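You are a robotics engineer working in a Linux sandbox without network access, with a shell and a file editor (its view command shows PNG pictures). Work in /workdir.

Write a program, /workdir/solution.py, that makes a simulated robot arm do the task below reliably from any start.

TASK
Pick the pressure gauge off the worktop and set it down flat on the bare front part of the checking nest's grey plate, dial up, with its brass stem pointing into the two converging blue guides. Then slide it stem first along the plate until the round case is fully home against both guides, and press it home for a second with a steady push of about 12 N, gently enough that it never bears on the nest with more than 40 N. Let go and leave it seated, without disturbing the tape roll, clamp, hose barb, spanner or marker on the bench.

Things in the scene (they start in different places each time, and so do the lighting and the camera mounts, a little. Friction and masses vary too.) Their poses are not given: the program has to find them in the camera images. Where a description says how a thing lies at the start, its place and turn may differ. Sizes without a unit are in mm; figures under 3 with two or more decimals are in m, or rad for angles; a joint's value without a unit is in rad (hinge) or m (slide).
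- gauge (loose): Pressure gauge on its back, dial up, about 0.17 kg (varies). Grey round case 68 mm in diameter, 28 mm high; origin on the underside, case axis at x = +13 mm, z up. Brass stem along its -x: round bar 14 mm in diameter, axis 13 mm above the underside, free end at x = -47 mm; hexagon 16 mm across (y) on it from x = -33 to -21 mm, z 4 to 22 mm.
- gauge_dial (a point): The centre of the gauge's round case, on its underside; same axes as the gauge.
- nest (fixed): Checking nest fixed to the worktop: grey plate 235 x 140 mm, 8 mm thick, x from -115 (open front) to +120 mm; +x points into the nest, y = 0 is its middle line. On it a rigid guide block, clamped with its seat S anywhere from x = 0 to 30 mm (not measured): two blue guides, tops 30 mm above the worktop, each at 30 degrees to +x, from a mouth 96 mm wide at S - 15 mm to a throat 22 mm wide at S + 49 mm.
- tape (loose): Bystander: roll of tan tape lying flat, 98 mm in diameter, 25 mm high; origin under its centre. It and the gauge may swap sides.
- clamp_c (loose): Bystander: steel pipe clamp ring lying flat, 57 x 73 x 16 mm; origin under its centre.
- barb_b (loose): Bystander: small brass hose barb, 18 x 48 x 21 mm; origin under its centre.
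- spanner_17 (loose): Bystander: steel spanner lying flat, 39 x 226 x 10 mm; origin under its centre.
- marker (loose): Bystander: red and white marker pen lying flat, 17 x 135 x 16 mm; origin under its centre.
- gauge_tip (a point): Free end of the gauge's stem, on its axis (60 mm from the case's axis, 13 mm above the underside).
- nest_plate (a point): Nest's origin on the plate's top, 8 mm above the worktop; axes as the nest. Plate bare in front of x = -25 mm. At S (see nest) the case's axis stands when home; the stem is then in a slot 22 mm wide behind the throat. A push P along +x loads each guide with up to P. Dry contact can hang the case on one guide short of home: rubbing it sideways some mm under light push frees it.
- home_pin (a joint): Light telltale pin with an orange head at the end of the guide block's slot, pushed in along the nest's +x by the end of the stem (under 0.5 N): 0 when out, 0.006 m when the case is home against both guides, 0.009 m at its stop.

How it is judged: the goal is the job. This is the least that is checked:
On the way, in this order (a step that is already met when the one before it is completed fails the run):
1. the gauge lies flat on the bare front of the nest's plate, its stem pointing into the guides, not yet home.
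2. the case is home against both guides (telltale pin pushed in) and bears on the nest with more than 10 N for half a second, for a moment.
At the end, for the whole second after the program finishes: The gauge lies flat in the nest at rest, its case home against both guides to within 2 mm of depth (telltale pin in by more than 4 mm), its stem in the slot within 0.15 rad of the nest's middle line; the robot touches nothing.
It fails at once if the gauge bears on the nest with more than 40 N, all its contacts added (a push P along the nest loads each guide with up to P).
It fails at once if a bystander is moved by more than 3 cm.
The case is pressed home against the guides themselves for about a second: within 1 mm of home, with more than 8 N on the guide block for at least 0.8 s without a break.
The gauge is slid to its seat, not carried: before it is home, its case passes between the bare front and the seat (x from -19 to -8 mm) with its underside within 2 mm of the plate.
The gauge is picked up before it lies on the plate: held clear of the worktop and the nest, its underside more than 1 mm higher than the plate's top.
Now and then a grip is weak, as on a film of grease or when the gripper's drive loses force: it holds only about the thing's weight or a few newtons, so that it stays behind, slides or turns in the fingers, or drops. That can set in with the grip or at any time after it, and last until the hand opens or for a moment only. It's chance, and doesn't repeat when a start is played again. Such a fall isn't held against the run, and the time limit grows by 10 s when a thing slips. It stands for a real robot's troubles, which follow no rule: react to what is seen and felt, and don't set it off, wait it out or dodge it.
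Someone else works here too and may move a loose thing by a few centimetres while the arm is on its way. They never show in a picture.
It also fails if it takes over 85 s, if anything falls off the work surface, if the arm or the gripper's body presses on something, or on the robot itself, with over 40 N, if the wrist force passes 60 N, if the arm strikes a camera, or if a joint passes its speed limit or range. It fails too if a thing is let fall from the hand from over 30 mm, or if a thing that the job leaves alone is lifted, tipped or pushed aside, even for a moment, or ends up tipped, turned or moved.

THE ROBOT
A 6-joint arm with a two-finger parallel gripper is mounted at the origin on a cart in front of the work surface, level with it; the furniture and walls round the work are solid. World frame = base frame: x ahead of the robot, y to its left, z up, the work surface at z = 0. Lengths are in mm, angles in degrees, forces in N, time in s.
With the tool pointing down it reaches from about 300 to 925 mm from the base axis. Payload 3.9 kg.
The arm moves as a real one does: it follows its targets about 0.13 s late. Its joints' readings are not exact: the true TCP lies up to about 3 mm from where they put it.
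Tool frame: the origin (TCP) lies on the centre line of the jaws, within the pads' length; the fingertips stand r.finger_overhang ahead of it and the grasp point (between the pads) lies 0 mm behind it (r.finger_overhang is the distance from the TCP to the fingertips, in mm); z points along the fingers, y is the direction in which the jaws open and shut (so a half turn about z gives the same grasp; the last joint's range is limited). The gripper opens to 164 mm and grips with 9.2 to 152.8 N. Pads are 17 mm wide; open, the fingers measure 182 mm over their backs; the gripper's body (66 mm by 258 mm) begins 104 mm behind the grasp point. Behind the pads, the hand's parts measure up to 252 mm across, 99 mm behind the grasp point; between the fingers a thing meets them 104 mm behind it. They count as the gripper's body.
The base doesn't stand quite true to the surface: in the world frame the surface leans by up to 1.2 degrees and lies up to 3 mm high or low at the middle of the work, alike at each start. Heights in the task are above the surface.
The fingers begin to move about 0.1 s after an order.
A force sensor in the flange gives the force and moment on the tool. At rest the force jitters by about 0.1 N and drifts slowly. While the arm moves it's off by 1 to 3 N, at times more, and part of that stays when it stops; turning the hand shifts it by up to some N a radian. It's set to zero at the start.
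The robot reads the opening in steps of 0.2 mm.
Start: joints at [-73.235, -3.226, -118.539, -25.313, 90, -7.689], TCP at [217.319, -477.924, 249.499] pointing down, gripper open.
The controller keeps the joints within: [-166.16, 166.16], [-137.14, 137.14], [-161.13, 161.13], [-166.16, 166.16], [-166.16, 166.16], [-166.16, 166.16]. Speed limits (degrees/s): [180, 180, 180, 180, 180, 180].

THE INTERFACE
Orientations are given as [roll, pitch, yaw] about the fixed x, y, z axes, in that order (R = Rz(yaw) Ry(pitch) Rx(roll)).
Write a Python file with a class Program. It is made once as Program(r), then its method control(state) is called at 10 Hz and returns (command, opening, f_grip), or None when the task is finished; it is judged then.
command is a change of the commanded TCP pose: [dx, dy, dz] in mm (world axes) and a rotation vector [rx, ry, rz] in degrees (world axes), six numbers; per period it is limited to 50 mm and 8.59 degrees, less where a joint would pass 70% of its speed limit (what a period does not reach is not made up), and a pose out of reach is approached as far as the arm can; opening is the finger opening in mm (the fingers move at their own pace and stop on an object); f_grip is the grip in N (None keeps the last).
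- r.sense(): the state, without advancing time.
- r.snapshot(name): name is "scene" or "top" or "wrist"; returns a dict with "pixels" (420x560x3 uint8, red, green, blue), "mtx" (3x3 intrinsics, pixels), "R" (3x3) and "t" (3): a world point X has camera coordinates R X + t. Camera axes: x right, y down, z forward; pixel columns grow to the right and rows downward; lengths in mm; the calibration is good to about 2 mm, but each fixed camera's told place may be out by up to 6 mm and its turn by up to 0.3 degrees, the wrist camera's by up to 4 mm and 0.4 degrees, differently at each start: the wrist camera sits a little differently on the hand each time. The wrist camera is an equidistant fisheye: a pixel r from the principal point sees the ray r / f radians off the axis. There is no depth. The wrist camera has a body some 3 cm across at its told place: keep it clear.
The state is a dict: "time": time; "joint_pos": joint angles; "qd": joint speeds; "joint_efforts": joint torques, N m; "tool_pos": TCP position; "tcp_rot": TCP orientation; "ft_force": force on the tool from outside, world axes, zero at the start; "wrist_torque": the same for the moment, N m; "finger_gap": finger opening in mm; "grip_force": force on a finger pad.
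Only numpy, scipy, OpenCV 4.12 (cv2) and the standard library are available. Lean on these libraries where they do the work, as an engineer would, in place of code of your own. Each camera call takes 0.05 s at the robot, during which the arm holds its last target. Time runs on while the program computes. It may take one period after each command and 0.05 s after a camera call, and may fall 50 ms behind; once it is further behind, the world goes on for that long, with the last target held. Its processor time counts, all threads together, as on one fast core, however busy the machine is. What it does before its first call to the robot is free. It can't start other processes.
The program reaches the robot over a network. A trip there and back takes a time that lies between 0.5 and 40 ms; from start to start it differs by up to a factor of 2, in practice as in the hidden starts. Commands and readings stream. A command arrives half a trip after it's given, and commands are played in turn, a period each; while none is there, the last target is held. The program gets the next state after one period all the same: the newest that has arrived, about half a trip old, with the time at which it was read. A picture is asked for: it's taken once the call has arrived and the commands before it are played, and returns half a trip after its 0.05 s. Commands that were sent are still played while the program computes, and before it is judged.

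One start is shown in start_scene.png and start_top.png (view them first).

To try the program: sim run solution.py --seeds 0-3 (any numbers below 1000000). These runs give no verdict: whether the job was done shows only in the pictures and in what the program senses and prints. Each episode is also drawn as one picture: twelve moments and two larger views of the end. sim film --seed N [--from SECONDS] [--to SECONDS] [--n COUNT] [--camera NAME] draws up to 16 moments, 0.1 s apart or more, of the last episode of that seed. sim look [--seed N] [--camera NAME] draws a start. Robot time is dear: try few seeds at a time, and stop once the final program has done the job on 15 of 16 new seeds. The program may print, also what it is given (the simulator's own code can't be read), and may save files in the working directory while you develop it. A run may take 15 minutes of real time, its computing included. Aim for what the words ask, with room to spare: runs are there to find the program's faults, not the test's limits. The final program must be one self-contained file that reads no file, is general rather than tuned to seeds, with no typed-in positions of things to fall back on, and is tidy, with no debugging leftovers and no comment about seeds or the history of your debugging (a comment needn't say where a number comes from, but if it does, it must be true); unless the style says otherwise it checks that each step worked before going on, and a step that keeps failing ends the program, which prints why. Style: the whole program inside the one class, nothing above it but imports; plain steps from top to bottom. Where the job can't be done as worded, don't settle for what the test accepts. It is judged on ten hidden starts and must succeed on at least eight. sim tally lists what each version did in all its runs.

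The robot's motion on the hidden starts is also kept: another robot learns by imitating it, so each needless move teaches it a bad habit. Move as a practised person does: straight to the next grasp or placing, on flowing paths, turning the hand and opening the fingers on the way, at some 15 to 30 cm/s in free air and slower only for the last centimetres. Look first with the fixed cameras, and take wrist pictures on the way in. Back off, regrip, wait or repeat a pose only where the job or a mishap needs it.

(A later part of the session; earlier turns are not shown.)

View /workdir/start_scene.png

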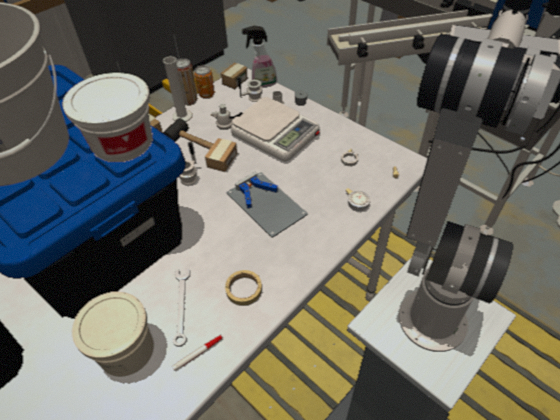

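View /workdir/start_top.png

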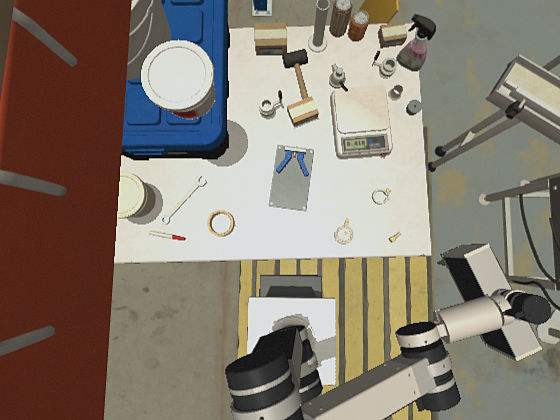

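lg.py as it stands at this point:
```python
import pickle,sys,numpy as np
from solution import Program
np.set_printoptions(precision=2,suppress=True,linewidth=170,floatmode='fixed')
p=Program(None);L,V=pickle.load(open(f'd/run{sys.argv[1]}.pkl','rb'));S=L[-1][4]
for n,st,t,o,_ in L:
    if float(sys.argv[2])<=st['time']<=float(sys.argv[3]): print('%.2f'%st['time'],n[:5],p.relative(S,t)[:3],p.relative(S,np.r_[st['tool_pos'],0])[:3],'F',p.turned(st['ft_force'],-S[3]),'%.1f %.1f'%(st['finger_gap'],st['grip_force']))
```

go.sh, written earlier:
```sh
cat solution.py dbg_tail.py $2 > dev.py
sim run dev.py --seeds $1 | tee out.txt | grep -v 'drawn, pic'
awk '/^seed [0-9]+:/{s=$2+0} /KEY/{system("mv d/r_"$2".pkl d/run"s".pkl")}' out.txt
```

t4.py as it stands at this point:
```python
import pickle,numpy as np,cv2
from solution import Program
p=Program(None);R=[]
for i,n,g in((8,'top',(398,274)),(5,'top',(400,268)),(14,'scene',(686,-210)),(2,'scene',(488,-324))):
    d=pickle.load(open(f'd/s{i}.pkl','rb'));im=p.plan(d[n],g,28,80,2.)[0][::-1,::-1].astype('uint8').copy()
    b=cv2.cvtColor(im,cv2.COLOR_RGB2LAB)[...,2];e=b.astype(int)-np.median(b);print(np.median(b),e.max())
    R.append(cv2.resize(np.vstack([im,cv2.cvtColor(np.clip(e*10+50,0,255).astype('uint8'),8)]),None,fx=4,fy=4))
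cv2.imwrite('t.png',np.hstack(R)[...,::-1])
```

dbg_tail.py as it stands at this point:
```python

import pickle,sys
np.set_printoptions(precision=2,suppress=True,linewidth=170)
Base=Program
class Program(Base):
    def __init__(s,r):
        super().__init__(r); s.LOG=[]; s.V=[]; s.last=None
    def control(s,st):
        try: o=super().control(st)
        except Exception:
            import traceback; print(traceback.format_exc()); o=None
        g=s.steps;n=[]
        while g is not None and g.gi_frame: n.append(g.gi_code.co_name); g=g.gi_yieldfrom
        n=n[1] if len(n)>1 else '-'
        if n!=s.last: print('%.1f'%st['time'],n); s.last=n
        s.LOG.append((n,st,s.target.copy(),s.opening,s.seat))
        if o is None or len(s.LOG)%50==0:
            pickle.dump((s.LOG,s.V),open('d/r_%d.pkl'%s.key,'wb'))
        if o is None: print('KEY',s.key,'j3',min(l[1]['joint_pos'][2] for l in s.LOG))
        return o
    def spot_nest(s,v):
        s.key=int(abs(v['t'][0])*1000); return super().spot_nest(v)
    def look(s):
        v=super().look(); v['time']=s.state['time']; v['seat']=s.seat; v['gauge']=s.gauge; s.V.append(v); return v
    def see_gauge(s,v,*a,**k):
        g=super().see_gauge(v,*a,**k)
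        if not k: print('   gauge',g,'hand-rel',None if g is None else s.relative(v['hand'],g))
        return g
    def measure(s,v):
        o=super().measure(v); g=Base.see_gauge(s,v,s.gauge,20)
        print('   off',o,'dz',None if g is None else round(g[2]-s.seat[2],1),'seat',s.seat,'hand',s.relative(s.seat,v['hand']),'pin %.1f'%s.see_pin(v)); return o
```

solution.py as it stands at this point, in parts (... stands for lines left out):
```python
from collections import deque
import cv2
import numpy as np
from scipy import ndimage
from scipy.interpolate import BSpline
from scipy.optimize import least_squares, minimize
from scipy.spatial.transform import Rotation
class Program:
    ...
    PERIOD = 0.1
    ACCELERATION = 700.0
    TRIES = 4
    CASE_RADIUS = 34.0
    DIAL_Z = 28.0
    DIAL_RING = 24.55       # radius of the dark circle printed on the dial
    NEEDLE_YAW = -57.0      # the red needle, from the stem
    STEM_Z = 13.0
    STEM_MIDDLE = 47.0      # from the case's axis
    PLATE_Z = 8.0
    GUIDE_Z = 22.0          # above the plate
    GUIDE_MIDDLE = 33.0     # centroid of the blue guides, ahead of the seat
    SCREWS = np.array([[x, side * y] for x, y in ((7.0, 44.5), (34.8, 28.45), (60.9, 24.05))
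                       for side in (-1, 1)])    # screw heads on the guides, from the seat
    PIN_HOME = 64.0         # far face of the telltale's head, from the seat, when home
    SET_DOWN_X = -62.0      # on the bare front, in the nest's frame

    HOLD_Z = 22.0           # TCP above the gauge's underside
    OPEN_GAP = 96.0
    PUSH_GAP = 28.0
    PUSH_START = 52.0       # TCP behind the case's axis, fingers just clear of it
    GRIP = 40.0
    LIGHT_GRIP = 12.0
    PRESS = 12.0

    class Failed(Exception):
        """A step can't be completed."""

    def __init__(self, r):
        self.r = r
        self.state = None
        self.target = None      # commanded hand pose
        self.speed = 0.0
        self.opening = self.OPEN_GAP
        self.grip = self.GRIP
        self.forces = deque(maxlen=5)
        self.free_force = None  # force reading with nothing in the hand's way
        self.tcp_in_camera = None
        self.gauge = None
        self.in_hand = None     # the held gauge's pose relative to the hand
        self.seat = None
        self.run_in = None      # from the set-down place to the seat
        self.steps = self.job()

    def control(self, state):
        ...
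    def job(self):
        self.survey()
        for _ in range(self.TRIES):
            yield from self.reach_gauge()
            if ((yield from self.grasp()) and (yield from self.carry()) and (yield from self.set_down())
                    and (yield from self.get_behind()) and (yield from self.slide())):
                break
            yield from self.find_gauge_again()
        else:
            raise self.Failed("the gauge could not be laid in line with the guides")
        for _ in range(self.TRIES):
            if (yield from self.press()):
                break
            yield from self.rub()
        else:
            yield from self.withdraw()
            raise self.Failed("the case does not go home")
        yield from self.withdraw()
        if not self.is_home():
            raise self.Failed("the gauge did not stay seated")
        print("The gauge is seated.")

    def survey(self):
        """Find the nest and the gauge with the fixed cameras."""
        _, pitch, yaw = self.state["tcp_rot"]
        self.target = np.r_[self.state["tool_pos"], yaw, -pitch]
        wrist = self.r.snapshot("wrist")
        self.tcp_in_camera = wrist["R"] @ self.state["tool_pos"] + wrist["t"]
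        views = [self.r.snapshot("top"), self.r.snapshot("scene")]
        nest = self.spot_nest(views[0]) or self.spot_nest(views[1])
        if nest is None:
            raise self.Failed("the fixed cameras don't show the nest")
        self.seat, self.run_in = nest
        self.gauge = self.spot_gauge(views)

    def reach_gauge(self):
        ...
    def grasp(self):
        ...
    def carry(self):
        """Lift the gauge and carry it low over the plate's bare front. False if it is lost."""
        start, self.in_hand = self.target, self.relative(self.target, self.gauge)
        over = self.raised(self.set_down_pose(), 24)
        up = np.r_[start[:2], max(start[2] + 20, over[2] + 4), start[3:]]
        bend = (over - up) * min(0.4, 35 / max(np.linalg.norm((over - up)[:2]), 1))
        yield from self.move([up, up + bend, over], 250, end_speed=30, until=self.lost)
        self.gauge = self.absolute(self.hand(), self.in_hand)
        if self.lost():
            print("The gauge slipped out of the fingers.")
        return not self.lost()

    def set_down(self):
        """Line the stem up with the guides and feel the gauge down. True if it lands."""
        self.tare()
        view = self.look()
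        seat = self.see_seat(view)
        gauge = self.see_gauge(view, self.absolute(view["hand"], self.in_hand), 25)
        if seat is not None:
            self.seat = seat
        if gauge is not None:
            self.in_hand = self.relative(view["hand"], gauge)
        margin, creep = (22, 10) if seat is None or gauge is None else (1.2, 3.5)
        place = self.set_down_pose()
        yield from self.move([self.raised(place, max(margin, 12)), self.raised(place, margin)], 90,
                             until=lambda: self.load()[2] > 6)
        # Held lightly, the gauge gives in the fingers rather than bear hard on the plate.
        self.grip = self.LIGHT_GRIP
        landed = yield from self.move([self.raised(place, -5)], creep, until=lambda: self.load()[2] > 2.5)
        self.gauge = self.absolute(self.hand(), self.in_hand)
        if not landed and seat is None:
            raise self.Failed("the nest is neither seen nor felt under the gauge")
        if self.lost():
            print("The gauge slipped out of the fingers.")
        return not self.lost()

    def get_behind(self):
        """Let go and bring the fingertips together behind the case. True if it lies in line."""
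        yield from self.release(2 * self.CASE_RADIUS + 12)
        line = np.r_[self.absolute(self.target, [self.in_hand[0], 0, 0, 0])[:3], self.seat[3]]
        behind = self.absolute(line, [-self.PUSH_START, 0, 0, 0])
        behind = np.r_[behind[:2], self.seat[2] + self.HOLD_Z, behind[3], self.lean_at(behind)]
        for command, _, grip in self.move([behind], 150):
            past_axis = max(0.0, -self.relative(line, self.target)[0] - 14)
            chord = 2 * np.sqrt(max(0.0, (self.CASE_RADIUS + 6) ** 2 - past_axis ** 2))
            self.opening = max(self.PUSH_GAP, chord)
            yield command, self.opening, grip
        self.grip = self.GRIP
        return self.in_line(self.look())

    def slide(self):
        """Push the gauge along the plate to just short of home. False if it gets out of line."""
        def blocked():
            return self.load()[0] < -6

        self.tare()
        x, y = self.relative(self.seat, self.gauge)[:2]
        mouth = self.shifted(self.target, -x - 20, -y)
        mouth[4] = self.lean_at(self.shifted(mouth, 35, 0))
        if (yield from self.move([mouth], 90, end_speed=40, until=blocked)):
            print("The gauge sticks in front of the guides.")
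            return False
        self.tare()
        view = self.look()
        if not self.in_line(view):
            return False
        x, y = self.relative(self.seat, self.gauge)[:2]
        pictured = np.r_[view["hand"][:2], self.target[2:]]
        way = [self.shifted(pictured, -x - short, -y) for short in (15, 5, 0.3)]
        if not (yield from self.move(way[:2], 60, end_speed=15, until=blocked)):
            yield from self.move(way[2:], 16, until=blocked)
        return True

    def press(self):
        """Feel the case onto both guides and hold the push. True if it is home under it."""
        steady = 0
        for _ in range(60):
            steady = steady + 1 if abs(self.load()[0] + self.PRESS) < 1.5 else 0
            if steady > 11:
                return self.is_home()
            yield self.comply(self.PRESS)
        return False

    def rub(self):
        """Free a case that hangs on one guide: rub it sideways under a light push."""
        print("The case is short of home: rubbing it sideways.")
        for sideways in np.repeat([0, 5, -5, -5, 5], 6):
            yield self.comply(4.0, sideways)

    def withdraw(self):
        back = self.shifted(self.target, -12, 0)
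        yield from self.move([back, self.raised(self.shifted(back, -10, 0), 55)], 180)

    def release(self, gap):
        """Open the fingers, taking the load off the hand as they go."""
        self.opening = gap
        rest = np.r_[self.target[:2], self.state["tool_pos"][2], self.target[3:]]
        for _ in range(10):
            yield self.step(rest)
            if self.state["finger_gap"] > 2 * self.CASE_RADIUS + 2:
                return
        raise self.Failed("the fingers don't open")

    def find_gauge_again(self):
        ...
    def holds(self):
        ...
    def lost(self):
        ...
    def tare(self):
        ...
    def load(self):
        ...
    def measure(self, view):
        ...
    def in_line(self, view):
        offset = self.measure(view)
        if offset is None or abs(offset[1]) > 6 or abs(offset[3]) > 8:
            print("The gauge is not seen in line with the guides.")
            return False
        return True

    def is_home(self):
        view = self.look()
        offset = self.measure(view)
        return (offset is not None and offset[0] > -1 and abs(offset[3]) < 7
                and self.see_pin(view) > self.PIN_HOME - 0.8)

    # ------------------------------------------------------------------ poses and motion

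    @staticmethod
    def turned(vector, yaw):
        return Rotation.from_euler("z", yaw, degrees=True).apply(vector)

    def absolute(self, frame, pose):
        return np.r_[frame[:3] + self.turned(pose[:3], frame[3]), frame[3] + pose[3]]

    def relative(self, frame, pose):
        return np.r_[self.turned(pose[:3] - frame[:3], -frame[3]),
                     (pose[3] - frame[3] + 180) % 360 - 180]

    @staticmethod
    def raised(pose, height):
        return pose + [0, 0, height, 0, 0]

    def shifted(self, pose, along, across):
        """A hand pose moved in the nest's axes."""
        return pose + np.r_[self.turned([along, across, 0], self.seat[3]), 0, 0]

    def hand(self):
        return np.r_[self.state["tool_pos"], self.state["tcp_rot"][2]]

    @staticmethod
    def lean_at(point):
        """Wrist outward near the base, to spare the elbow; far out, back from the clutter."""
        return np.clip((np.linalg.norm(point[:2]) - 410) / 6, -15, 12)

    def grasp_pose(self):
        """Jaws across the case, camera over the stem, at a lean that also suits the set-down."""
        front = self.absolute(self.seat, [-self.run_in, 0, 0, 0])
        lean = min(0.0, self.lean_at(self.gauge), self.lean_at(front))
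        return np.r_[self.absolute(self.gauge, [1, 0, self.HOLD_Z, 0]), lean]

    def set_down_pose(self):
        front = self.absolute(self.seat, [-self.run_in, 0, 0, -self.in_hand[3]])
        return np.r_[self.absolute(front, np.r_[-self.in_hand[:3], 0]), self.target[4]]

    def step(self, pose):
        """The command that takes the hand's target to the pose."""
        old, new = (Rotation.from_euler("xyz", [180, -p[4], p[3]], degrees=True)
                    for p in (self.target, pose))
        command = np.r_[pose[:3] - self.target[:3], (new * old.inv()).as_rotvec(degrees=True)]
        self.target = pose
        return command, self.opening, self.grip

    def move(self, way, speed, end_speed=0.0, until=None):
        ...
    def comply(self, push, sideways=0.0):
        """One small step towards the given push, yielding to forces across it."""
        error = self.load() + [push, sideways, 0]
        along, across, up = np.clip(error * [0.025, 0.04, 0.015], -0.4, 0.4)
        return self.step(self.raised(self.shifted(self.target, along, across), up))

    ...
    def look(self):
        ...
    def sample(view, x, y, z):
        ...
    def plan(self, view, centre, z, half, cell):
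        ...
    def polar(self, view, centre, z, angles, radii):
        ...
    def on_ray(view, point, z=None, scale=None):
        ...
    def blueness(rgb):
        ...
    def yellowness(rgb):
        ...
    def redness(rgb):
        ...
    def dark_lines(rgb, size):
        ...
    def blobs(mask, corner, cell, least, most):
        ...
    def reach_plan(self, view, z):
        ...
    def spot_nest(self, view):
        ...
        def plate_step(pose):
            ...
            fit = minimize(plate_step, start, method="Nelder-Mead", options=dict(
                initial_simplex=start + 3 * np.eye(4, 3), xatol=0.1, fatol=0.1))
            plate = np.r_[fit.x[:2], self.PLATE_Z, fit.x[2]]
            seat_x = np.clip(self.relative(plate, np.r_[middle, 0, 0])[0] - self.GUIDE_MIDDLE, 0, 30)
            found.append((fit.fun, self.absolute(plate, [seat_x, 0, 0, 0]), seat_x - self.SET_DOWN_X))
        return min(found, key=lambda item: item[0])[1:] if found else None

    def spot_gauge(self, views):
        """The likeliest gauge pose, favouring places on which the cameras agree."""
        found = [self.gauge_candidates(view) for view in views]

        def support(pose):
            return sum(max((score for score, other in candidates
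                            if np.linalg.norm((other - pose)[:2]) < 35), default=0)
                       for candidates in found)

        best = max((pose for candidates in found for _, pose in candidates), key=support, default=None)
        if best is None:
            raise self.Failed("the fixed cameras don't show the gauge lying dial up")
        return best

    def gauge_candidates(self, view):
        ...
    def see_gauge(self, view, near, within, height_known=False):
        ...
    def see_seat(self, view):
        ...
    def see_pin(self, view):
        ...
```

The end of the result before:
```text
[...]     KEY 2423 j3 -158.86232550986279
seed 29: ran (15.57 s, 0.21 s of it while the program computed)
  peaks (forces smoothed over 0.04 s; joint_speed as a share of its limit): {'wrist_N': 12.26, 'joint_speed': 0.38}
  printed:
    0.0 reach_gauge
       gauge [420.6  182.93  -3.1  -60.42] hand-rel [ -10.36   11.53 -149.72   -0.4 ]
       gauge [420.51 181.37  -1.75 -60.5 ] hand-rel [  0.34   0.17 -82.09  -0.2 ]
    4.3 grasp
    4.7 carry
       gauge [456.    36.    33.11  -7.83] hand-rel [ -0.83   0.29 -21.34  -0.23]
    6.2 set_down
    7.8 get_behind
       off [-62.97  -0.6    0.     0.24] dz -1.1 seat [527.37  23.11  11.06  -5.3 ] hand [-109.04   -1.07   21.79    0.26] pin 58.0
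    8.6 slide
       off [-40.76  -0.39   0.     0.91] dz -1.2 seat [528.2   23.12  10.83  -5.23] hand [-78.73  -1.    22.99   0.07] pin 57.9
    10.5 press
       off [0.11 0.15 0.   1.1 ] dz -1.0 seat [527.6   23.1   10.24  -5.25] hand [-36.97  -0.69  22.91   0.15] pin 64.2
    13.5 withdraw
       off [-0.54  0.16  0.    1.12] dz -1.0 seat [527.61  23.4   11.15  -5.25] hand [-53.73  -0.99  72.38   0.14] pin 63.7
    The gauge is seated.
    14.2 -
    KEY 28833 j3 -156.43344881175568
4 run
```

```bash
cd /workdir; python3 lg.py 8 11 16.2; python3 lg.py 25 7 8.5;python3 lg.py 25 10.8 15; sim film --seed 4 --from 6.0 --to 6.8 --n 4 --camera top; cp $(ls -t pics/*|head -1) f.png
```

View /workdir/f.png

```text
11.09 slide [-41.61  -2.01  22.00] [-47.12  -2.45  22.49] F [ 6.78 -0.14  0.35] 28.0 0.1
11.19 slide [-40.39  -2.00  22.00] [-44.06  -2.45  22.51] F [ 6.36 -0.03  0.58] 28.0 0.2
11.29 slide [-39.35  -2.00  22.00] [-42.50  -2.40  22.46] F [ 6.23 -0.02  0.70] 28.0 0.2
11.39 press [-39.05  -2.01  22.00] [-41.18  -2.42  22.46] F [ 6.32 -0.34  0.22] 28.0 0.2
11.49 press [-38.77  -1.99  22.00] [-40.12  -2.37  22.39] F [5.79 0.23 0.71] 28.0 0.7
11.59 press [-38.52  -1.95  22.01] [-39.45  -2.28  22.37] F [4.75 0.66 1.03] 28.0 1.1
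11.69 press [-38.28  -1.90  22.03] [-39.07  -2.21  22.38] F [4.31 0.98 1.11] 28.0 1.3
11.79 press [-38.06  -1.86  22.05] [-38.82  -2.20  22.35] F [3.17 0.94 1.95] 28.0 1.9
11.89 press [-37.89  -1.80  22.09] [-38.66  -2.17  22.29] F [1.58 1.20 2.54] 28.0 2.6
11.99 press [-37.75  -1.74  22.13] [-38.56  -2.15  22.25] F [-0.10  1.18  3.10] 28.0 3.2
12.09 press [-37.64  -1.69  22.18] [-38.44  -2.19  22.20] F [-1.07  1.17  3.83] 28.0 3.7
12.19 press [-37.56  -1.64  22.24] [-38.39  -2.12  22.21] F [-2.20  0.91  4.54] 28.0 4.1
12.29 press [-37.49  -1.60  22.32] [-38.38  -2.15  22.14] F [-2.49  0.83  5.21] 28.0 4.4
12.39 press [-37.43  -1.55  22.40] [-38.33  -2.10  22.12] F [-3.03  0.97  5.78] 28.0 4.6
12.49 press [-37.38  -1.51  22.49] [-38.30  -2.11  22.08] F [-3.43  0.79  6.47] 28.0 4.8
12.59 press [-37.34  -1.48  22.60] [-38.28  -2.09  22.06] F [-3.65  0.67  7.17] 28.0 5.0
12.69 press [-37.30  -1.44  22.71] [-38.25  -2.09  22.06] F [-4.14  0.68  7.95] 28.0 5.1
12.79 press [-37.27  -1.42  22.83] [-38.22  -2.06  22.03] F [-4.19  0.31  8.34] 28.0 5.2
12.89 press [-37.24  -1.39  22.95] [-38.25  -2.07  22.01] F [-4.33  0.49  8.09] 28.0 5.2
12.99 press [-37.20  -1.37  23.05] [-38.27  -2.05  22.03] F [-3.69  0.32  7.06] 28.0 5.0
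13.09 press [-37.15  -1.35  23.14] [-38.28  -2.04  22.11] F [-3.26  0.24  6.34] 28.0 4.8
13.19 press [-37.08  -1.33  23.22] [-38.31  -2.04  22.14] F [-2.90  0.24  5.71] 28.0 4.7
13.29 press [-37.02  -1.31  23.30] [-38.34  -2.03  22.13] F [-2.85  0.15  5.44] 28.0 4.6
13.39 press [-36.96  -1.31  23.37] [-38.29  -2.03  22.18] F [-2.92 -0.12  5.02] 28.0 4.6
13.49 press [-36.89  -1.31  23.43] [-38.30  -2.00  22.19] F [-2.82 -0.29  4.36] 28.0 4.6
13.59 press [-36.83  -1.31  23.50] [-38.30  -2.00  22.18] F [-3.02 -0.23  4.59] 28.0 4.7
13.69 press [-36.77  -1.30  23.55] [-38.29  -2.00  22.23] F [-3.15  0.07  4.11] 28.0 4.7
13.79 press [-36.73  -1.29  23.61] [-38.27  -2.05  22.24] F [-3.55  0.06  4.01] 28.0 4.8
13.89 press [-36.67  -1.28  23.66] [-38.27  -2.00  22.27] F [-3.26  0.02  3.85] 28.0 4.8
13.99 press [-36.62  -1.27  23.71] [-38.25  -1.99  22.28] F [-3.31  0.03  3.47] 28.0 4.9
14.09 press [-36.58  -1.25  23.76] [-38.26  -2.02  22.27] F [-3.76  0.15  3.35] 28.0 4.9
14.19 press [-36.53  -1.25  23.80] [-38.27  -2.02  22.28] F [-3.47 -0.20  3.40] 28.0 5.0
14.29 press [-36.48  -1.24  23.85] [-38.25  -2.01  22.28] F [-3.51 -0.11  3.09] 28.0 5.0
14.39 press [-36.44  -1.25  23.89] [-38.21  -2.01  22.33] F [-3.91 -0.29  2.96] 28.0 5.0
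14.49 press [-36.40  -1.24  23.93] [-38.22  -1.99  22.33] F [-3.77 -0.02  3.20] 28.0 5.1
14.59 press [-36.36  -1.24  23.97] [-38.21  -1.99  22.33] F [-3.68 -0.24  3.27] 28.0 5.1
14.69 press [-36.32  -1.25  24.01] [-38.24  -1.97  22.30] F [-3.86 -0.42  2.86] 28.0 5.2
14.79 press [-36.29  -1.24  24.05] [-38.20  -1.96  22.34] F [-4.25 -0.00  2.55] 28.0 5.2
14.89 press [-36.26  -1.23  24.08] [-38.21  -2.06  22.34] F [-4.19 -0.16  2.50] 28.0 5.2
14.99 press [-36.23  -1.22  24.11] [-38.21  -1.99  22.36] F [-4.37  0.22  2.52] 28.0 5.3
15.09 press [-36.20  -1.21  24.14] [-38.20  -1.95  22.34] F [-4.09 -0.15  2.29] 28.0 5.3
15.19 press [-36.17  -1.21  24.17] [-38.20  -2.04  22.36] F [-4.40 -0.05  2.18] 28.0 5.3
15.29 press [-36.14  -1.21  24.20] [-38.15  -1.96  22.41] F [-4.29 -0.32  2.42] 28.0 5.3
15.39 press [-36.13  -1.21  24.23] [-38.19  -1.98  22.37] F [-4.71 -0.28  1.99] 28.0 5.3
15.49 press [-36.10  -1.22  24.25] [-38.18  -2.01  22.40] F [-4.60 -0.40  2.00] 28.0 5.4
15.59 press [-36.09  -1.21  24.28] [-38.15  -2.00  22.42] F [-4.77 -0.00  1.79] 28.0 5.4
15.69 press [-36.06  -1.23  24.29] [-38.18  -1.98  22.40] F [-4.50 -0.64  1.39] 28.0 5.4
15.79 press [-36.04  -1.23  24.32] [-38.15  -1.97  22.43] F [-4.58 -0.41  1.85] 28.0 5.4
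15.89 withd [-39.31  -1.23  25.36] [-38.19  -1.95  22.41] F [-4.67  0.09  1.82] 28.0 5.4
16.08 withd [-45.56  -1.23  33.59] [-38.17  -1.96  22.47] F [-4.62 -0.36  0.19] 28.0 5.5
16.18 withd [-51.32  -1.23  49.35] [-38.71  -1.84  23.61] F [ 5.02 -0.02 -2.49] 28.0 1.4
7.05 set_d [-65.56  -3.65  23.15] [-65.57  -4.48  26.23] F [ 0.37 -0.63 -1.62] 67.7 12.0
7.15 set_d [-65.56  -3.65  22.80] [-65.47  -4.28  24.50] F [ 0.12  0.20 -1.13] 67.7 12.0
7.25 set_d [-65.56  -3.65  22.46] [-65.34  -4.18  23.98] F [ 0.26  0.00 -0.50] 67.7 12.0
7.35 set_d [-65.56  -3.65  22.11] [-65.34  -4.13  23.61] F [ 0.11  0.28 -0.52] 67.7 12.0
7.45 set_d [-65.56  -3.65  21.76] [-65.36  -4.08  23.23] F [-0.10  0.37 -0.45] 67.7 12.0
7.55 set_d [-65.56  -3.65  21.41] [-65.37  -4.05  22.85] F [ 0.02  0.11 -0.61] 67.7 12.0
7.65 set_d [-65.56  -3.65  21.07] [-65.39  -4.03  22.50] F [ 0.15  0.13 -1.09] 67.7 12.0
7.75 set_d [-65.56  -3.65  20.72] [-65.44  -4.02  22.10] F [ 0.53 -0.25 -0.68] 67.7 12.0
7.85 set_d [-65.56  -3.65  20.37] [-65.40  -4.03  21.77] F [ 0.29  0.18 -1.14] 67.7 12.0
7.95 set_d [-65.56  -3.65  20.02] [-65.40  -4.00  21.42] F [ 0.17 -0.14 -0.89] 67.7 12.0
8.05 get_b [-65.56  -3.65  21.13] [-65.32  -4.05  21.13] F [0.26 0.38 1.16] 67.7 12.0
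8.15 get_b [-65.56  -3.65  21.13] [-65.02  -4.11  21.09] F [-0.60  0.30  4.20] 67.7 12.0
8.25 get_b [-68.74  -3.65  21.22] [-65.34  -4.05  21.00] F [0.29 0.03 0.84] 72.7 0.0
8.35 get_b [-78.27  -3.64  21.49] [-65.65  -3.94  21.17] F [0.31 0.07 0.61] 79.0 0.0
8.45 get_b [-92.01  -3.63  21.87] [-67.33  -3.64  21.51] F [ 1.25 -0.12  0.87] 79.9 0.0
10.82 slide [-39.13  -3.99  22.62] [-42.10  -4.23  23.02] F [-0.68 -0.09  0.33] 28.0 0.2
10.92 press [-38.83  -3.99  22.62] [-40.84  -4.28  23.03] F [-0.73 -0.05  0.36] 28.0 0.2
11.02 press [-38.53  -3.98  22.63] [-39.65  -4.32  23.09] F [-0.75 -0.02  0.08] 28.0 0.3
11.12 press [-38.25  -3.94  22.63] [-39.15  -4.24  22.97] F [-1.70  0.82 -0.09] 28.0 0.7
11.22 press [-37.99  -3.90  22.63] [-38.75  -4.20  22.99] F [-2.07  1.13  0.35] 28.0 0.9
11.32 press [-37.77  -3.84  22.65] [-38.55  -4.15  22.92] F [-4.03  1.22  0.76] 28.0 1.6
11.42 press [-37.58  -3.78  22.68] [-38.48  -4.16  22.82] F [-5.32  1.35  1.91] 28.0 2.4
11.52 press [-37.44  -3.72  22.72] [-38.33  -4.14  22.81] F [-7.07  1.43  2.78] 28.0 3.1
11.62 press [-37.32  -3.67  22.78] [-38.26  -4.12  22.75] F [-8.10  1.14  3.64] 28.0 3.5
11.72 press [-37.22  -3.62  22.84] [-38.24  -4.11  22.72] F [-8.74  1.22  3.94] 28.0 3.9
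11.82 press [-37.13  -3.58  22.90] [-38.21  -4.11  22.72] F [-9.09  0.85  3.99] 28.0 4.1
11.92 press [-37.06  -3.55  22.96] [-38.16  -4.07  22.74] F [-9.91  0.76  4.08] 28.0 4.3
12.02 press [-36.99  -3.52  23.03] [-38.15  -4.05  22.76] F [-9.95  0.53  3.92] 28.0 4.4
12.12 press [-36.93  -3.51  23.09] [-38.12  -4.07  22.79] F [-10.41   0.22   3.88] 28.0 4.5
12.22 press [-36.87  -3.48  23.14] [-38.13  -4.06  22.78] F [-10.14   0.51   3.24] 28.0 4.5
12.32 press [-36.82  -3.46  23.18] [-38.13  -4.02  22.80] F [-10.82   0.51   2.94] 28.0 4.6
12.42 press [-36.76  -3.45  23.22] [-38.14  -4.02  22.80] F [-10.39   0.15   2.71] 28.0 4.6
12.52 press [-36.71  -3.43  23.27] [-38.10  -4.04  22.84] F [-10.63   0.25   2.85] 28.0 4.7
12.62 press [-36.66  -3.43  23.31] [-38.12  -4.03  22.81] F [-10.74   0.03   2.49] 28.0 4.7
12.72 press [-36.61  -3.41  23.35] [-38.13  -4.01  22.81] F [-10.90   0.26   2.66] 28.0 4.8
12.82 press [-36.57  -3.40  23.39] [-38.09  -4.03  22.85] F [-11.00   0.09   2.77] 28.0 4.8
12.92 press [-36.53  -3.40  23.43] [-38.08  -4.01  22.86] F [-11.32  -0.07   2.12] 28.0 4.8
13.02 press [-36.49  -3.40  23.46] [-38.10  -3.99  22.84] F [-11.01  -0.08   2.04] 28.0 4.9
13.12 press [-36.45  -3.40  23.49] [-38.07  -4.02  22.86] F [-11.15   0.07   1.93] 28.0 4.9
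13.22 press [-36.41  -3.40  23.52] [-38.10  -4.00  22.86] F [-11.02  -0.15   1.55] 28.0 4.9
13.32 press [-36.37  -3.40  23.54] [-38.06  -3.98  22.88] F [-11.25  -0.08   1.66] 28.0 5.0
13.42 press [-36.34  -3.40  23.57] [-38.04  -4.00  22.90] F [-11.44  -0.12   1.57] 28.0 5.0
13.52 press [-36.31  -3.40  23.59] [-38.04  -4.00  22.91] F [-11.58  -0.12   1.34] 28.0 5.1
13.62 press [-36.28  -3.40  23.62] [-38.04  -4.00  22.90] F [-11.78  -0.20   1.70] 28.0 5.1
13.72 press [-36.26  -3.40  23.64] [-38.01  -4.01  22.91] F [-11.79  -0.16   1.26] 28.0 5.2
13.82 press [-36.23  -3.39  23.66] [-38.03  -4.01  22.91] F [-11.84   0.08   1.21] 28.0 5.2
13.92 press [-36.21  -3.39  23.68] [-38.03  -4.01  22.93] F [-11.88  -0.08   1.35] 28.0 5.2
14.02 press [-36.20  -3.40  23.70] [-38.02  -3.97  22.93] F [-12.07  -0.39   1.15] 28.0 5.2
14.12 press [-36.18  -3.40  23.72] [-38.05  -3.98  22.90] F [-12.23  -0.04   1.27] 28.0 5.2
14.22 press [-36.17  -3.40  23.74] [-38.03  -3.99  22.92] F [-12.04  -0.09   0.99] 28.0 5.2
14.32 press [-36.15  -3.41  23.76] [-37.99  -3.99  22.97] F [-12.14  -0.28   0.94] 28.0 5.2
14.42 withd [-39.42  -3.41  24.80] [-38.02  -3.99  22.96] F [-12.33  -0.10   0.78] 28.0 5.3
14.60 withd [-45.67  -3.41  33.03] [-38.00  -3.98  23.03] F [-12.85   0.32  -0.29] 28.0 5.5
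14.70 withd [-51.43  -3.41  48.79] [-38.47  -3.90  24.40] F [-2.97  0.43 -3.32] 28.0 1.4
14.80 withd [-55.45  -3.41  65.09] [-41.24  -3.98  30.86] F [ 0.61 -0.28 -2.17] 28.0 0.0
14.90 withd [-57.51  -3.41  75.33] [-46.55  -3.98  42.45] F [-0.14  0.48 -0.22] 28.0 0.0
15.00 withd [-58.15  -3.41  78.76] [-50.95  -4.01  57.49] F [0.88 0.58 0.98] 28.0 0.0
picture: /workdir/pics/part_0_4.png
```

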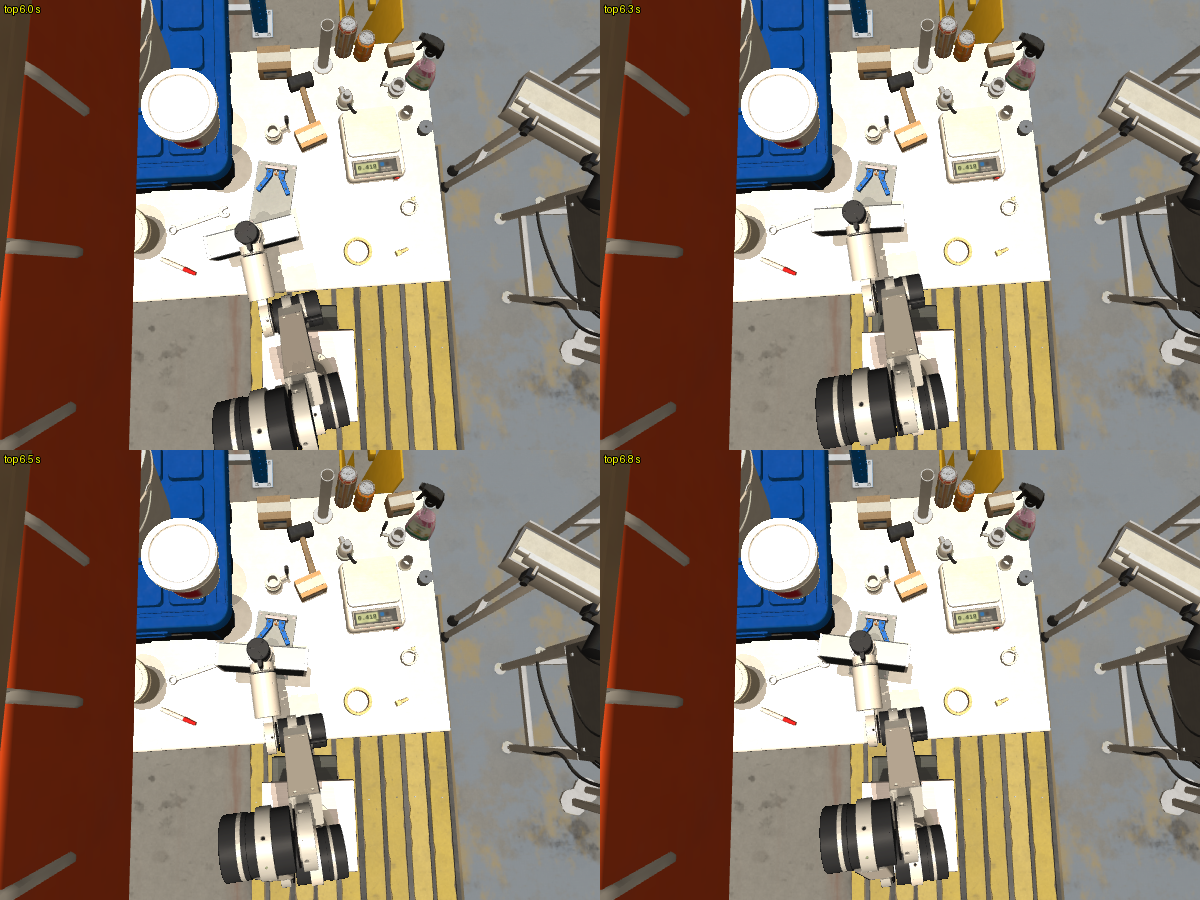

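```bash
cd /workdir; python3 - <<'E'
s=open('solution.py').read()
def rep(a,b):
    global s
    assert a in s,a
    s=s.replace(a,b)
rep('''    def spot_gauge(self''','''    def spot_tote(self, views):
        """Low and high corner of the tall tote's footprint, from its blue lid, or None."""
        def lids(z):
            plans = [self.plan(view, [750, 0], z, 600, 6.0) for view in views]
            return [(self.blueness(rgb) > 0.3)[:140] for rgb, _ in plans], plans[0][1]

        def agreement(z):
            a, b = lids(z)[0]
            return np.sum(a & b) / max(np.sum(a | b), 1)

        masks, corner = lids(max(range(160, 420, 20), key=agreement))
        patches = self.blobs(masks[0], corner, 6.0, 15000, np.inf)
        if not patches:
            return None
        lid = max(patches, key=len)
        return lid.min(axis=0), lid.max(axis=0)

    def spot_gauge(self''')
open('solution.py','w').write(s)
E
cat > t5.py <<'E'
import pickle,numpy as np,time,cv2
from solution import Program
p=Program(None)
for i in range(32):
    d=pickle.load(open(f'd/s{i}.pkl','rb'));V=[d['top'],d['scene']];t=time.process_time()
    print(i,*p.spot_tote(V),round(time.process_time()-t,2))
R=[]
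for v in V:
    T=[]
    for z in(0,100,130,160):
        im=p.plan(v,(500,550),z,200,1.)[0][::-1,::-1].astype('uint8').copy();im[::50]=255,0,0;im[:,::50]=255,0,0;T.append(im)
    R.append(np.hstack(T))
cv2.imwrite('t.png',np.vstack(R)[...,::-1])
E
python3 t5.py
```

View /workdir/t.png

```text
0 [612. 216.] [984. 432.] 0.08
1 [594. 216.] [984. 474.] 0.11
2 [612. 216.] [984. 462.] 0.08
3 [600. 210.] [984. 456.] 0.11
4 [594. 210.] [984. 474.] 0.08
5 [600. 210.] [984. 426.] 0.1
6 [606. 228.] [984. 498.] 0.07
7 [600. 216.] [984. 432.] 0.09
8 [600. 210.] [984. 414.] 0.05
9 [612. 216.] [984. 474.] 0.09
10 [642. 222.] [984. 444.] 0.05
11 [594. 210.] [984. 474.] 0.09
12 [594. 210.] [984. 450.] 0.06
13 [642. 240.] [984. 540.] 0.09
14 [594. 216.] [984. 522.] 0.05
15 [636. 234.] [984. 552.] 0.08
16 [600. 210.] [984. 456.] 0.06
17 [630. 234.] [984. 462.] 0.09
18 [612. 222.] [984. 492.] 0.06
19 [648. 246.] [984. 504.] 0.09
20 [600. 210.] [984. 414.] 0.06
21 [642. 240.] [984. 486.] 0.08
22 [612. 216.] [984. 456.] 0.05
23 [606. 204.] [984. 414.] 0.09
24 [600. 222.] [984. 492.] 0.06
25 [642. 234.] [984. 420.] 0.09
26 [600. 228.] [984. 534.] 0.05
27 [606. 216.] [984. 450.] 0.09
28 [594. 222.] [984. 504.] 0.06
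29 [594. 216.] [984. 462.] 0.09
30 [630. 216.] [984. 432.] 0.06
31 [606. 216.] [984. 408.] 0.11
```

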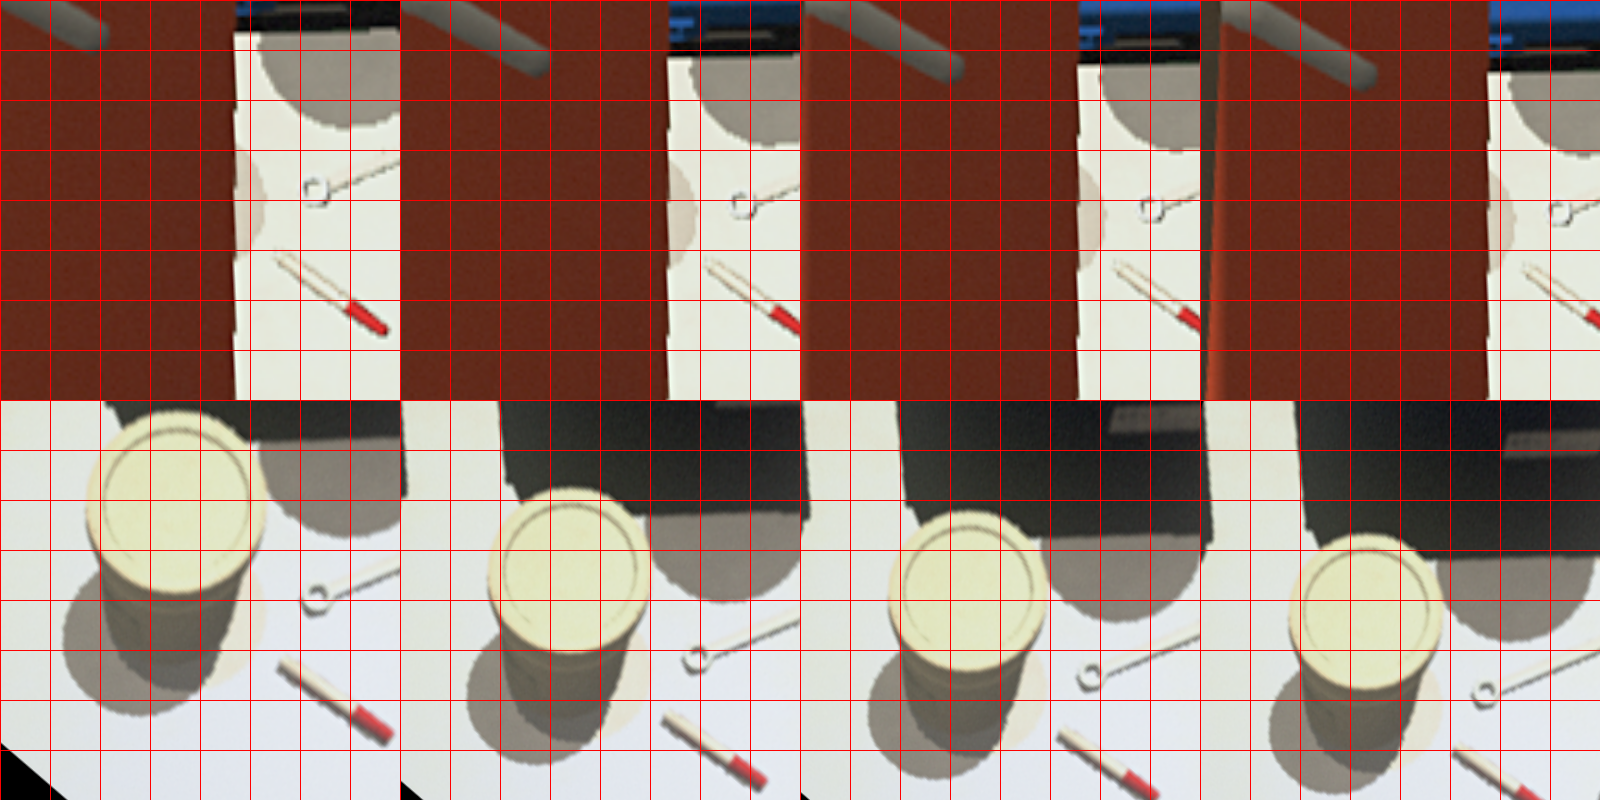

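```bash
cd /workdir; python3 - <<'E'
s=open('solution.py').read()
def rep(a,b):
    global s
    assert a in s,a
    s=s.replace(a,b)
def sub(a,b,t):
    global s
    i=s.index(a);j=s.index(b,i);s=s[:i]+t+s[j:]
sub('    def spot_tote','    def spot_gauge','''    def spot_tote(self, views):
        """Low and high corner of the tall tote's footprint, from its blue lid, or None."""
        outlines = []
        for view in views:
            rgb, corner = self.plan(view, [600, 0], 250.0, 600, 4.0)
            patches = self.blobs(self.blueness(rgb[:250]) > 0.3, corner, 4.0, 15000, np.inf)
            if not patches:
                return None
            outlines.append(cv2.convexHull(max(patches, key=len).astype(np.float32))[:, 0])

        def boxes(z):
            lids = [[self.on_ray(view, np.r_[point, 250.0], z=z)[:2]
                     for point in (outline.min(axis=0), outline.max(axis=0))]
                    for view, outline in zip(views, outlines)]
            return np.array(lids)

        # The lid lies at the height at which the cameras agree on its near corner.
        return min(map(boxes, range(100, 450, 10)), key=lambda b: np.linalg.norm(b[0, 0] - b[1, 0]))[0]

''')
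rep("outlines.append(cv2.convexHull(max(patches, key=len).astype(np.float32))[:, 0])","lids.append(max(patches, key=len))")
rep("        outlines = []\n","        lids = []\n")
sub("            lids = [[self.on_ray","\n        # The lid lies",'''            return np.array([[self.on_ray(view, np.r_[point, 250.0], z=z)[:2]
                              for point in (lid.min(axis=0), lid.max(axis=0))]
                             for view, lid in zip(views, lids)])
''')
rep("        self.gauge = self.spot_gauge(views)\n","        self.gauge = self.spot_gauge(views)\n        self.tote = self.spot_tote(views)\n")
rep("        self.seat = None\n","        self.seat = None\n        self.tote = None\n")
rep("    HOLD_Z =",'''    HULL = np.array([[x, y, z] for x in (-33, 33) for y in np.linspace(-129, 129, 13) for z in (-99, -200)]
                    + [[100, y, z] for y in (-20, 20) for z in (-205, -240)])   # hand and camera, tool frame
    CLEARANCE = 12.0
    HOLD_Z =''')
sub("    PUSH_GAP =","    GRIP =","")
sub("    @staticmethod\n    def lean_at","    def set_down_pose",'''    @staticmethod
    def orientation(poses):
        return Rotation.from_euler("xyz", poses[..., [4, 4, 3]] * [0, -1, 1] + [180, 0, 0], degrees=True)

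    @staticmethod
    def most_lean(point):
        """The most the wrist may stand back at a place without folding the elbow to its limit."""
        return max(-20.0, (np.linalg.norm(point[:2]) - 400) / 6)

    def crowding(self, poses):
        """For each hand pose, how much of the wanted clearance from the tote is missing."""
        if self.tote is None:
            return np.zeros(poses.shape[:-1])
        flat = poses.reshape(-1, 5)
        points = self.HULL @ self.orientation(flat).as_matrix()[:, :2].swapaxes(1, 2) + flat[:, None, :2]
        outside = np.maximum(self.tote[0] - points, points - self.tote[1])
        gap = np.maximum(outside[..., 0], outside[..., 1]).min(axis=1)
        return np.maximum(0, self.CLEARANCE - gap).reshape(poses.shape[:-1])

    def grasp_pose(self):
        """Jaws across the case and camera over the stem, twisted and leaning no more than the
        tote and the elbow ask for, both here and at the set-down."""
        places = np.array([np.r_[self.absolute(self.gauge, [1, 0, self.HOLD_Z, 0]), 0],
                           np.r_[self.absolute(self.seat, [-self.run_in, 0, self.HOLD_Z, 0]), 0]])
        most = min(map(self.most_lean, places))
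        leans = np.unique(np.minimum([0, 5, 10, 15, 20], most))
        turns = np.array([[0, 0, 0, twist, lean] for twist in range(-48, 49, 4) for lean in leans])
        crowding = self.crowding(turns[:, None] + places).max(axis=1)
        best = np.argmin(100 * crowding + np.hypot(turns[:, 3], 3 * turns[:, 4]))
        if crowding[best] > self.CLEARANCE + 6:
            raise self.Failed("there is no room for the hand beside the tote")
        return places[0] + turns[best]

    def push_posture(self):
        """Twist, lean and finger gap for the push, and how far the TCP then is behind the case's
        axis. The lean makes the fingertips bear low on the case, below the guides' tops."""
        twist, lean = (grid.ravel() for grid in np.meshgrid(np.arange(0, 26, 2.5), np.arange(10, 35, 2)))
        spread = np.radians(np.maximum(24, twist + 16))     # of each fingertip round the case
        behind = (self.CASE_RADIUS * np.cos(spread) + 8.5 * np.cos(np.radians(lean))
                  + self.r.finger_overhang * np.sin(np.radians(lean)))
        yaw = self.seat[3] + twist
        ahead = np.c_[np.cos(np.radians(yaw)), np.sin(np.radians(yaw)), 0 * yaw]
        crowding = self.crowding(np.c_[self.seat[:3] - behind[:, None] * ahead, yaw, lean])
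        best = np.argmin(100 * crowding + 2 * twist + lean)
        return twist[best], lean[best], 2 * self.CASE_RADIUS * np.sin(spread[best]), behind[best]

    def past_tote(self, start, end):
        """A pose between two others, drawn towards the base as far as the tote asks for."""
        for share in np.arange(1.0, 0.75, -0.04):
            middle = (start + end) / 2 * [share, share, 1, 1, 1]
            crowding = self.crowding(self.curve([start, middle, end])(np.linspace(0, 1, 20)))
            if crowding.max() <= max(crowding[0], crowding[-1]) + 1:
                break
        return middle

''')
rep('''        old, new = (Rotation.from_euler("xyz", [180, -p[4], p[3]], degrees=True)
                    for p in (self.target, pose))
        command = np.r_[pose[:3] - self.target[:3], (new * old.inv()).as_rotvec(degrees=True)]
''','''        turn = self.orientation(pose) * self.orientation(self.target).inv()
        command = np.r_[pose[:3] - self.target[:3], turn.as_rotvec(degrees=True)]
''')
sub("    def move(","        pieces =",'''    @staticmethod
    def curve(poses):
        """The path through the poses with its corners rounded, as a function on [0, 1]."""
        degree = min(2, len(poses) - 1)
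        knots = np.r_[[0] * degree, np.linspace(0, 1, len(poses) - degree + 1), [1] * degree]
        return BSpline(knots, np.array(poses), degree)

    def move(self, way, speed, end_speed=0.0, until=None):
        """Move smoothly by way of the poses. True if `until` cut the move short."""
        curve, u = self.curve([self.target, *way]), np.linspace(0, 1, 200)
''')
sub("        bend = (over","        self.gauge = self.absolute(self.hand()",'''        middle = self.past_tote(up, over)
        bend = (middle - up) * min(0.6, 35 / max(np.linalg.norm((middle - up)[:2]), 1))
        yield from self.move([up, up + bend, middle, over], 250, end_speed=30, until=self.lost)
''')
sub("    def get_behind","        self.tare()\n        view = self.look()\n        if not self.in_line",'''    def get_behind(self):
        """Let go and bring the fingertips up behind the case. True if it lies in line."""
        yield from self.release(2 * self.CASE_RADIUS + 12)
        twist, self.push_lean, gap, touch = self.push_posture()
        case = self.absolute(self.target, [self.in_hand[0], 0, 0, 0])
        case[2:] = self.seat[2:] + [self.HOLD_Z, twist]
        behind = self.absolute(case, [-touch - 11, 0, 0, 0])
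        lean = min(self.push_lean, self.most_lean(behind))
        for command, _, grip in self.move([np.r_[behind, lean]], 170):
            past_axis = max(0.0, np.linalg.norm((self.target[:2] - case[:2])) - 16)
            chord = 2 * np.sqrt(max(0.0, (self.CASE_RADIUS + 6) ** 2 - past_axis ** 2))
            yield command, max(gap, chord), grip
        self.opening, self.grip = gap, self.GRIP
        yield self.step(self.target)
        return self.in_line(self.look())

    def slide(self):
        """Push the gauge along the plate to just short of home. False if it gets out of line."""
        def blocked():
            return self.load()[0] < -7

        self.tare()
        x, y = self.relative(self.seat, self.gauge)[:2]
        mouth = self.shifted(self.target, -x - 22, -y)
        mouth[4] = min(self.push_lean, self.most_lean(mouth))
        if (yield from self.move([mouth], 100, end_speed=40, until=blocked)):
            print("The gauge sticks in front of the guides.")
            return False
''')
rep('''        mouth = self.shifted(self.target, -x - 22, -y)
''','''        touching = np.r_[self.absolute(self.target, [12, 0, 0, 0]), self.target[4]]
        mouth = self.shifted(touching, -x - 33, -y)
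''')
rep("self.move([mouth], 100","self.move([touching, 0.95 * touching + 0.05 * mouth, mouth], 100")
rep('''        pictured = np.r_[view["hand"][:2], self.target[2:]]
''','''        pictured = np.r_[view["hand"][:2], self.target[2:]]
''')
rep("        self.tote = None\n","        self.tote = None\n        self.push_lean = None\n")
sub("    def withdraw","    def release",'''    def withdraw(self):
        """Ease the push off straight back, so that the fingers don't drag the case, then rise."""
        level = np.r_[self.target[:2], self.state["tool_pos"][2], self.target[3:]]
        yield from self.move([self.shifted(level, -5, 0)], 25, end_speed=25)
        yield from self.move([self.shifted(level, -22, 0), self.raised(self.shifted(level, -30, 0), 50)], 180)

''')
rep('''        along, across, up = np.clip(error * [0.025, 0.04, 0.015], -0.4, 0.4)''','''        along, across, up = np.clip(self.GIVE @ error, -0.4, 0.4)''')
rep("    PRESS = 12.0\n","""    PRESS = 12.0
    # Step per newton of force error, in the nest's axes; the arm's sag couples x and z.
    GIVE = np.array([[0.034, 0, 0.022], [0, 0.045, 0], [0.022, 0, 0.034]])
""")
rep("if steady > 11:\n                return self.is_home()","if steady > 10:\n                return self.is_home(0.8)")
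rep("if not self.is_home():","if not self.is_home(1.5):")
rep("def is_home(self):\n",'def is_home(self, tolerance):\n        """Whether both the case and the telltale are seen at their home depth."""\n')
rep("offset[0] > -1 and","offset[0] > -tolerance and");rep("PIN_HOME - 0.8","PIN_HOME - tolerance")
rep("else (1.2, 3.5)","else (0.6, 4.0)")
open('solution.py','w').write(s)
E
python3 t5.py | cut -c1-32 | paste - - - -; sed -i 's/%50==0/%20==0/' dbg_tail.py; sed -i "s/s.key=int(abs(v\['t'\]\[0\])\*1000);/s.key=int(abs(v['t'][0])*1000); print('KEY',s.key);/; s/print('KEY',s.key,'j3'/print('j3'/; s/print('%.1f'%st\['time'\],n)/print('%.1f'%st['time'],n,s.target.round())/" dbg_tail.py;  bash go.sh 4,24,30
```

```text
0 [612.79741937 215.69047061] [9	1 [598.78833155 213.83748976] [9	2 [608.69562483 215.30778061] [9	3 [602.90364907 209.83997273] [9
4 [598.83902971 213.75064305] [9	5 [602.03808123 210.08421485] [9	6 [599.90738915 223.06365377] [9	7 [604.99499501 215.6081568 ] [9
8 [599.40161265 208.83565825] [9	9 [612.23077032 215.31538995] [9	10 [632.14299452 219.2660805 ] [	11 [594.09474032 213.71287451] [
12 [599.7866522  212.10400043] [	13 [629.69627016 228.72765849] [	14 [595.38251617 219.64905565] [	15 [631.64769154 230.45336963] [
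16 [598.11136893 209.92272764] [	17 [625.61875758 233.31009031] [	18 [601.80831797 213.49132443] [	19 [635.80230436 238.56462363] [
20 [603.08749987 210.30572931] [	21 [637.63097516 236.75158585] [	22 [605.26876622 211.39309998] [	23 [608.60960277 207.69187195] [
24 [594.93711291 217.67460357] [	25 [627.98554608 227.41832384] [	26 [598.20614833 224.66465266] [	27 [604.90653896 211.52524133] [
28 [597.77067003 221.39910359] [	29 [596.62769421 212.08839591] [	30 [630.38042925 213.01933514] [	31 [609.53817404 214.23751164] [
seed 4: ran (16.02 s, 0.31 s of it while the program computed)
  peaks (forces smoothed over 0.04 s; joint_speed as a share of its limit): {'wrist_N': 12.33, 'joint_speed': 0.56}
  printed:
    KEY 35638
    0.0 reach_gauge [ 219. -474.  249.  -65.   -0.]
       gauge [381.4  187.85  -4.76  29.17] hand-rel [   8.43    4.48 -150.22  -13.5 ]
       gauge [381.52 187.71  -4.54  29.05] hand-rel [ -0.68  -1.07 -83.52 -16.04]
    4.9 grasp [382. 188.  17.  45.   0.]
    5.3 carry [382. 188.  21.  45.   0.]
       gauge [552.69 124.97  30.95  -8.42] hand-rel [ -1.04   0.52 -23.43 -16.23]
    6.8 set_down [565. 122.  50.   6.   0.]
    8.3 get_behind [575. 123.  26.   7.   0.]
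       off [-79.22   0.31   0.     0.29] dz -0.7 seat [652.9  109.93   3.97  -9.3 ] hand [-133.48   -7.71   22.42    7.34] pin 58.0
    9.5 slide [521. 125.  26.  -2.  22.]
       off [-40.61   0.7    0.     1.39] dz -1.1 seat [653.04 109.91   4.38  -9.32] hand [-84.07  -5.74  22.1    7.24] pin 58.0
    11.5 press [609. 111.  26.  -2.  31.]
       off [-0.57  0.19  0.    1.82] dz -1.3 seat [653.1  109.8    4.4   -9.32] hand [-42.54  -6.38  22.31   7.28] pin 64.4
    13.6 withdraw [610. 110.  27.  -2.  31.]
       off [-0.95  0.1   0.    2.19] dz -1.3 seat [653.06 110.16   4.49  -9.37] hand [-69.28  -7.09  67.26   7.28] pin 64.3
    The gauge is seated.
    14.6 - [582. 115.  77.  -2.  31.]
    j3 -151.73066501594127
seed 24: ran (14.76 s, 0.2 s of it while the program computed)
  peaks (forces smoothed over 0.04 s; joint_speed as a share of its limit): {'wrist_N': 2.61, 'joint_speed': 0.25}; upsets: ['gauge was moved 35 mm at 3.2 s']
  printed:
    KEY 44706
    0.0 reach_gauge [ 220. -473.  249.  -65.   -0.]
       gauge [498.27 275.28  -5.36  12.42] hand-rel [ -19.64    7.37 -150.23  -22.36]
       gauge [501.14 273.36  -4.36  12.47] hand-rel [  0.54  -2.92 -73.1   10.37]
       gauge [498.76 274.67  -4.48  12.07] hand-rel [ -1.8    2.33 -69.88 -18.55]
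       gauge [501.16 273.3   -4.37  12.53] hand-rel [  1.28  -0.66 -70.03  10.88]
       gauge [498.74 274.65  -4.6   12.15] hand-rel [ -3.05   2.73 -71.55 -18.81]
       gauge [501.16 273.3   -4.36  12.52] hand-rel [  1.67  -0.49 -69.86  10.79]
       gauge [498.75 274.67  -4.5   12.16] hand-rel [ -2.85   2.71 -71.18 -18.79]
       gauge [501.16 273.31  -4.41  12.54] hand-rel [  1.74  -0.46 -69.69  10.8 ]
    Stopped: the hand could not be brought over the gauge
    13.4 - [502. 274.  66.  33.   5.]
    j3 -137.99876637406555
seed 30: stopped at 4.07 s: the arm or the gripper's body pressed on something with over 40 N (gripper body/arm wrist3 on tote_b_c1) (4.07 s, 0.34 s of it while the program computed)
  peaks (forces smoothed over 0.04 s; joint_speed as a share of its limit): {'wrist_N': 41.85, 'joint_speed': 0.22}
  printed:
    KEY 21154
    0.0 reach_gauge [ 220. -473.  249.  -65.   -0.]
       gauge [553.18 175.26  -6.99 -25.11] hand-rel [   7.04   21.91 -152.58   -8.47]
3 run
```

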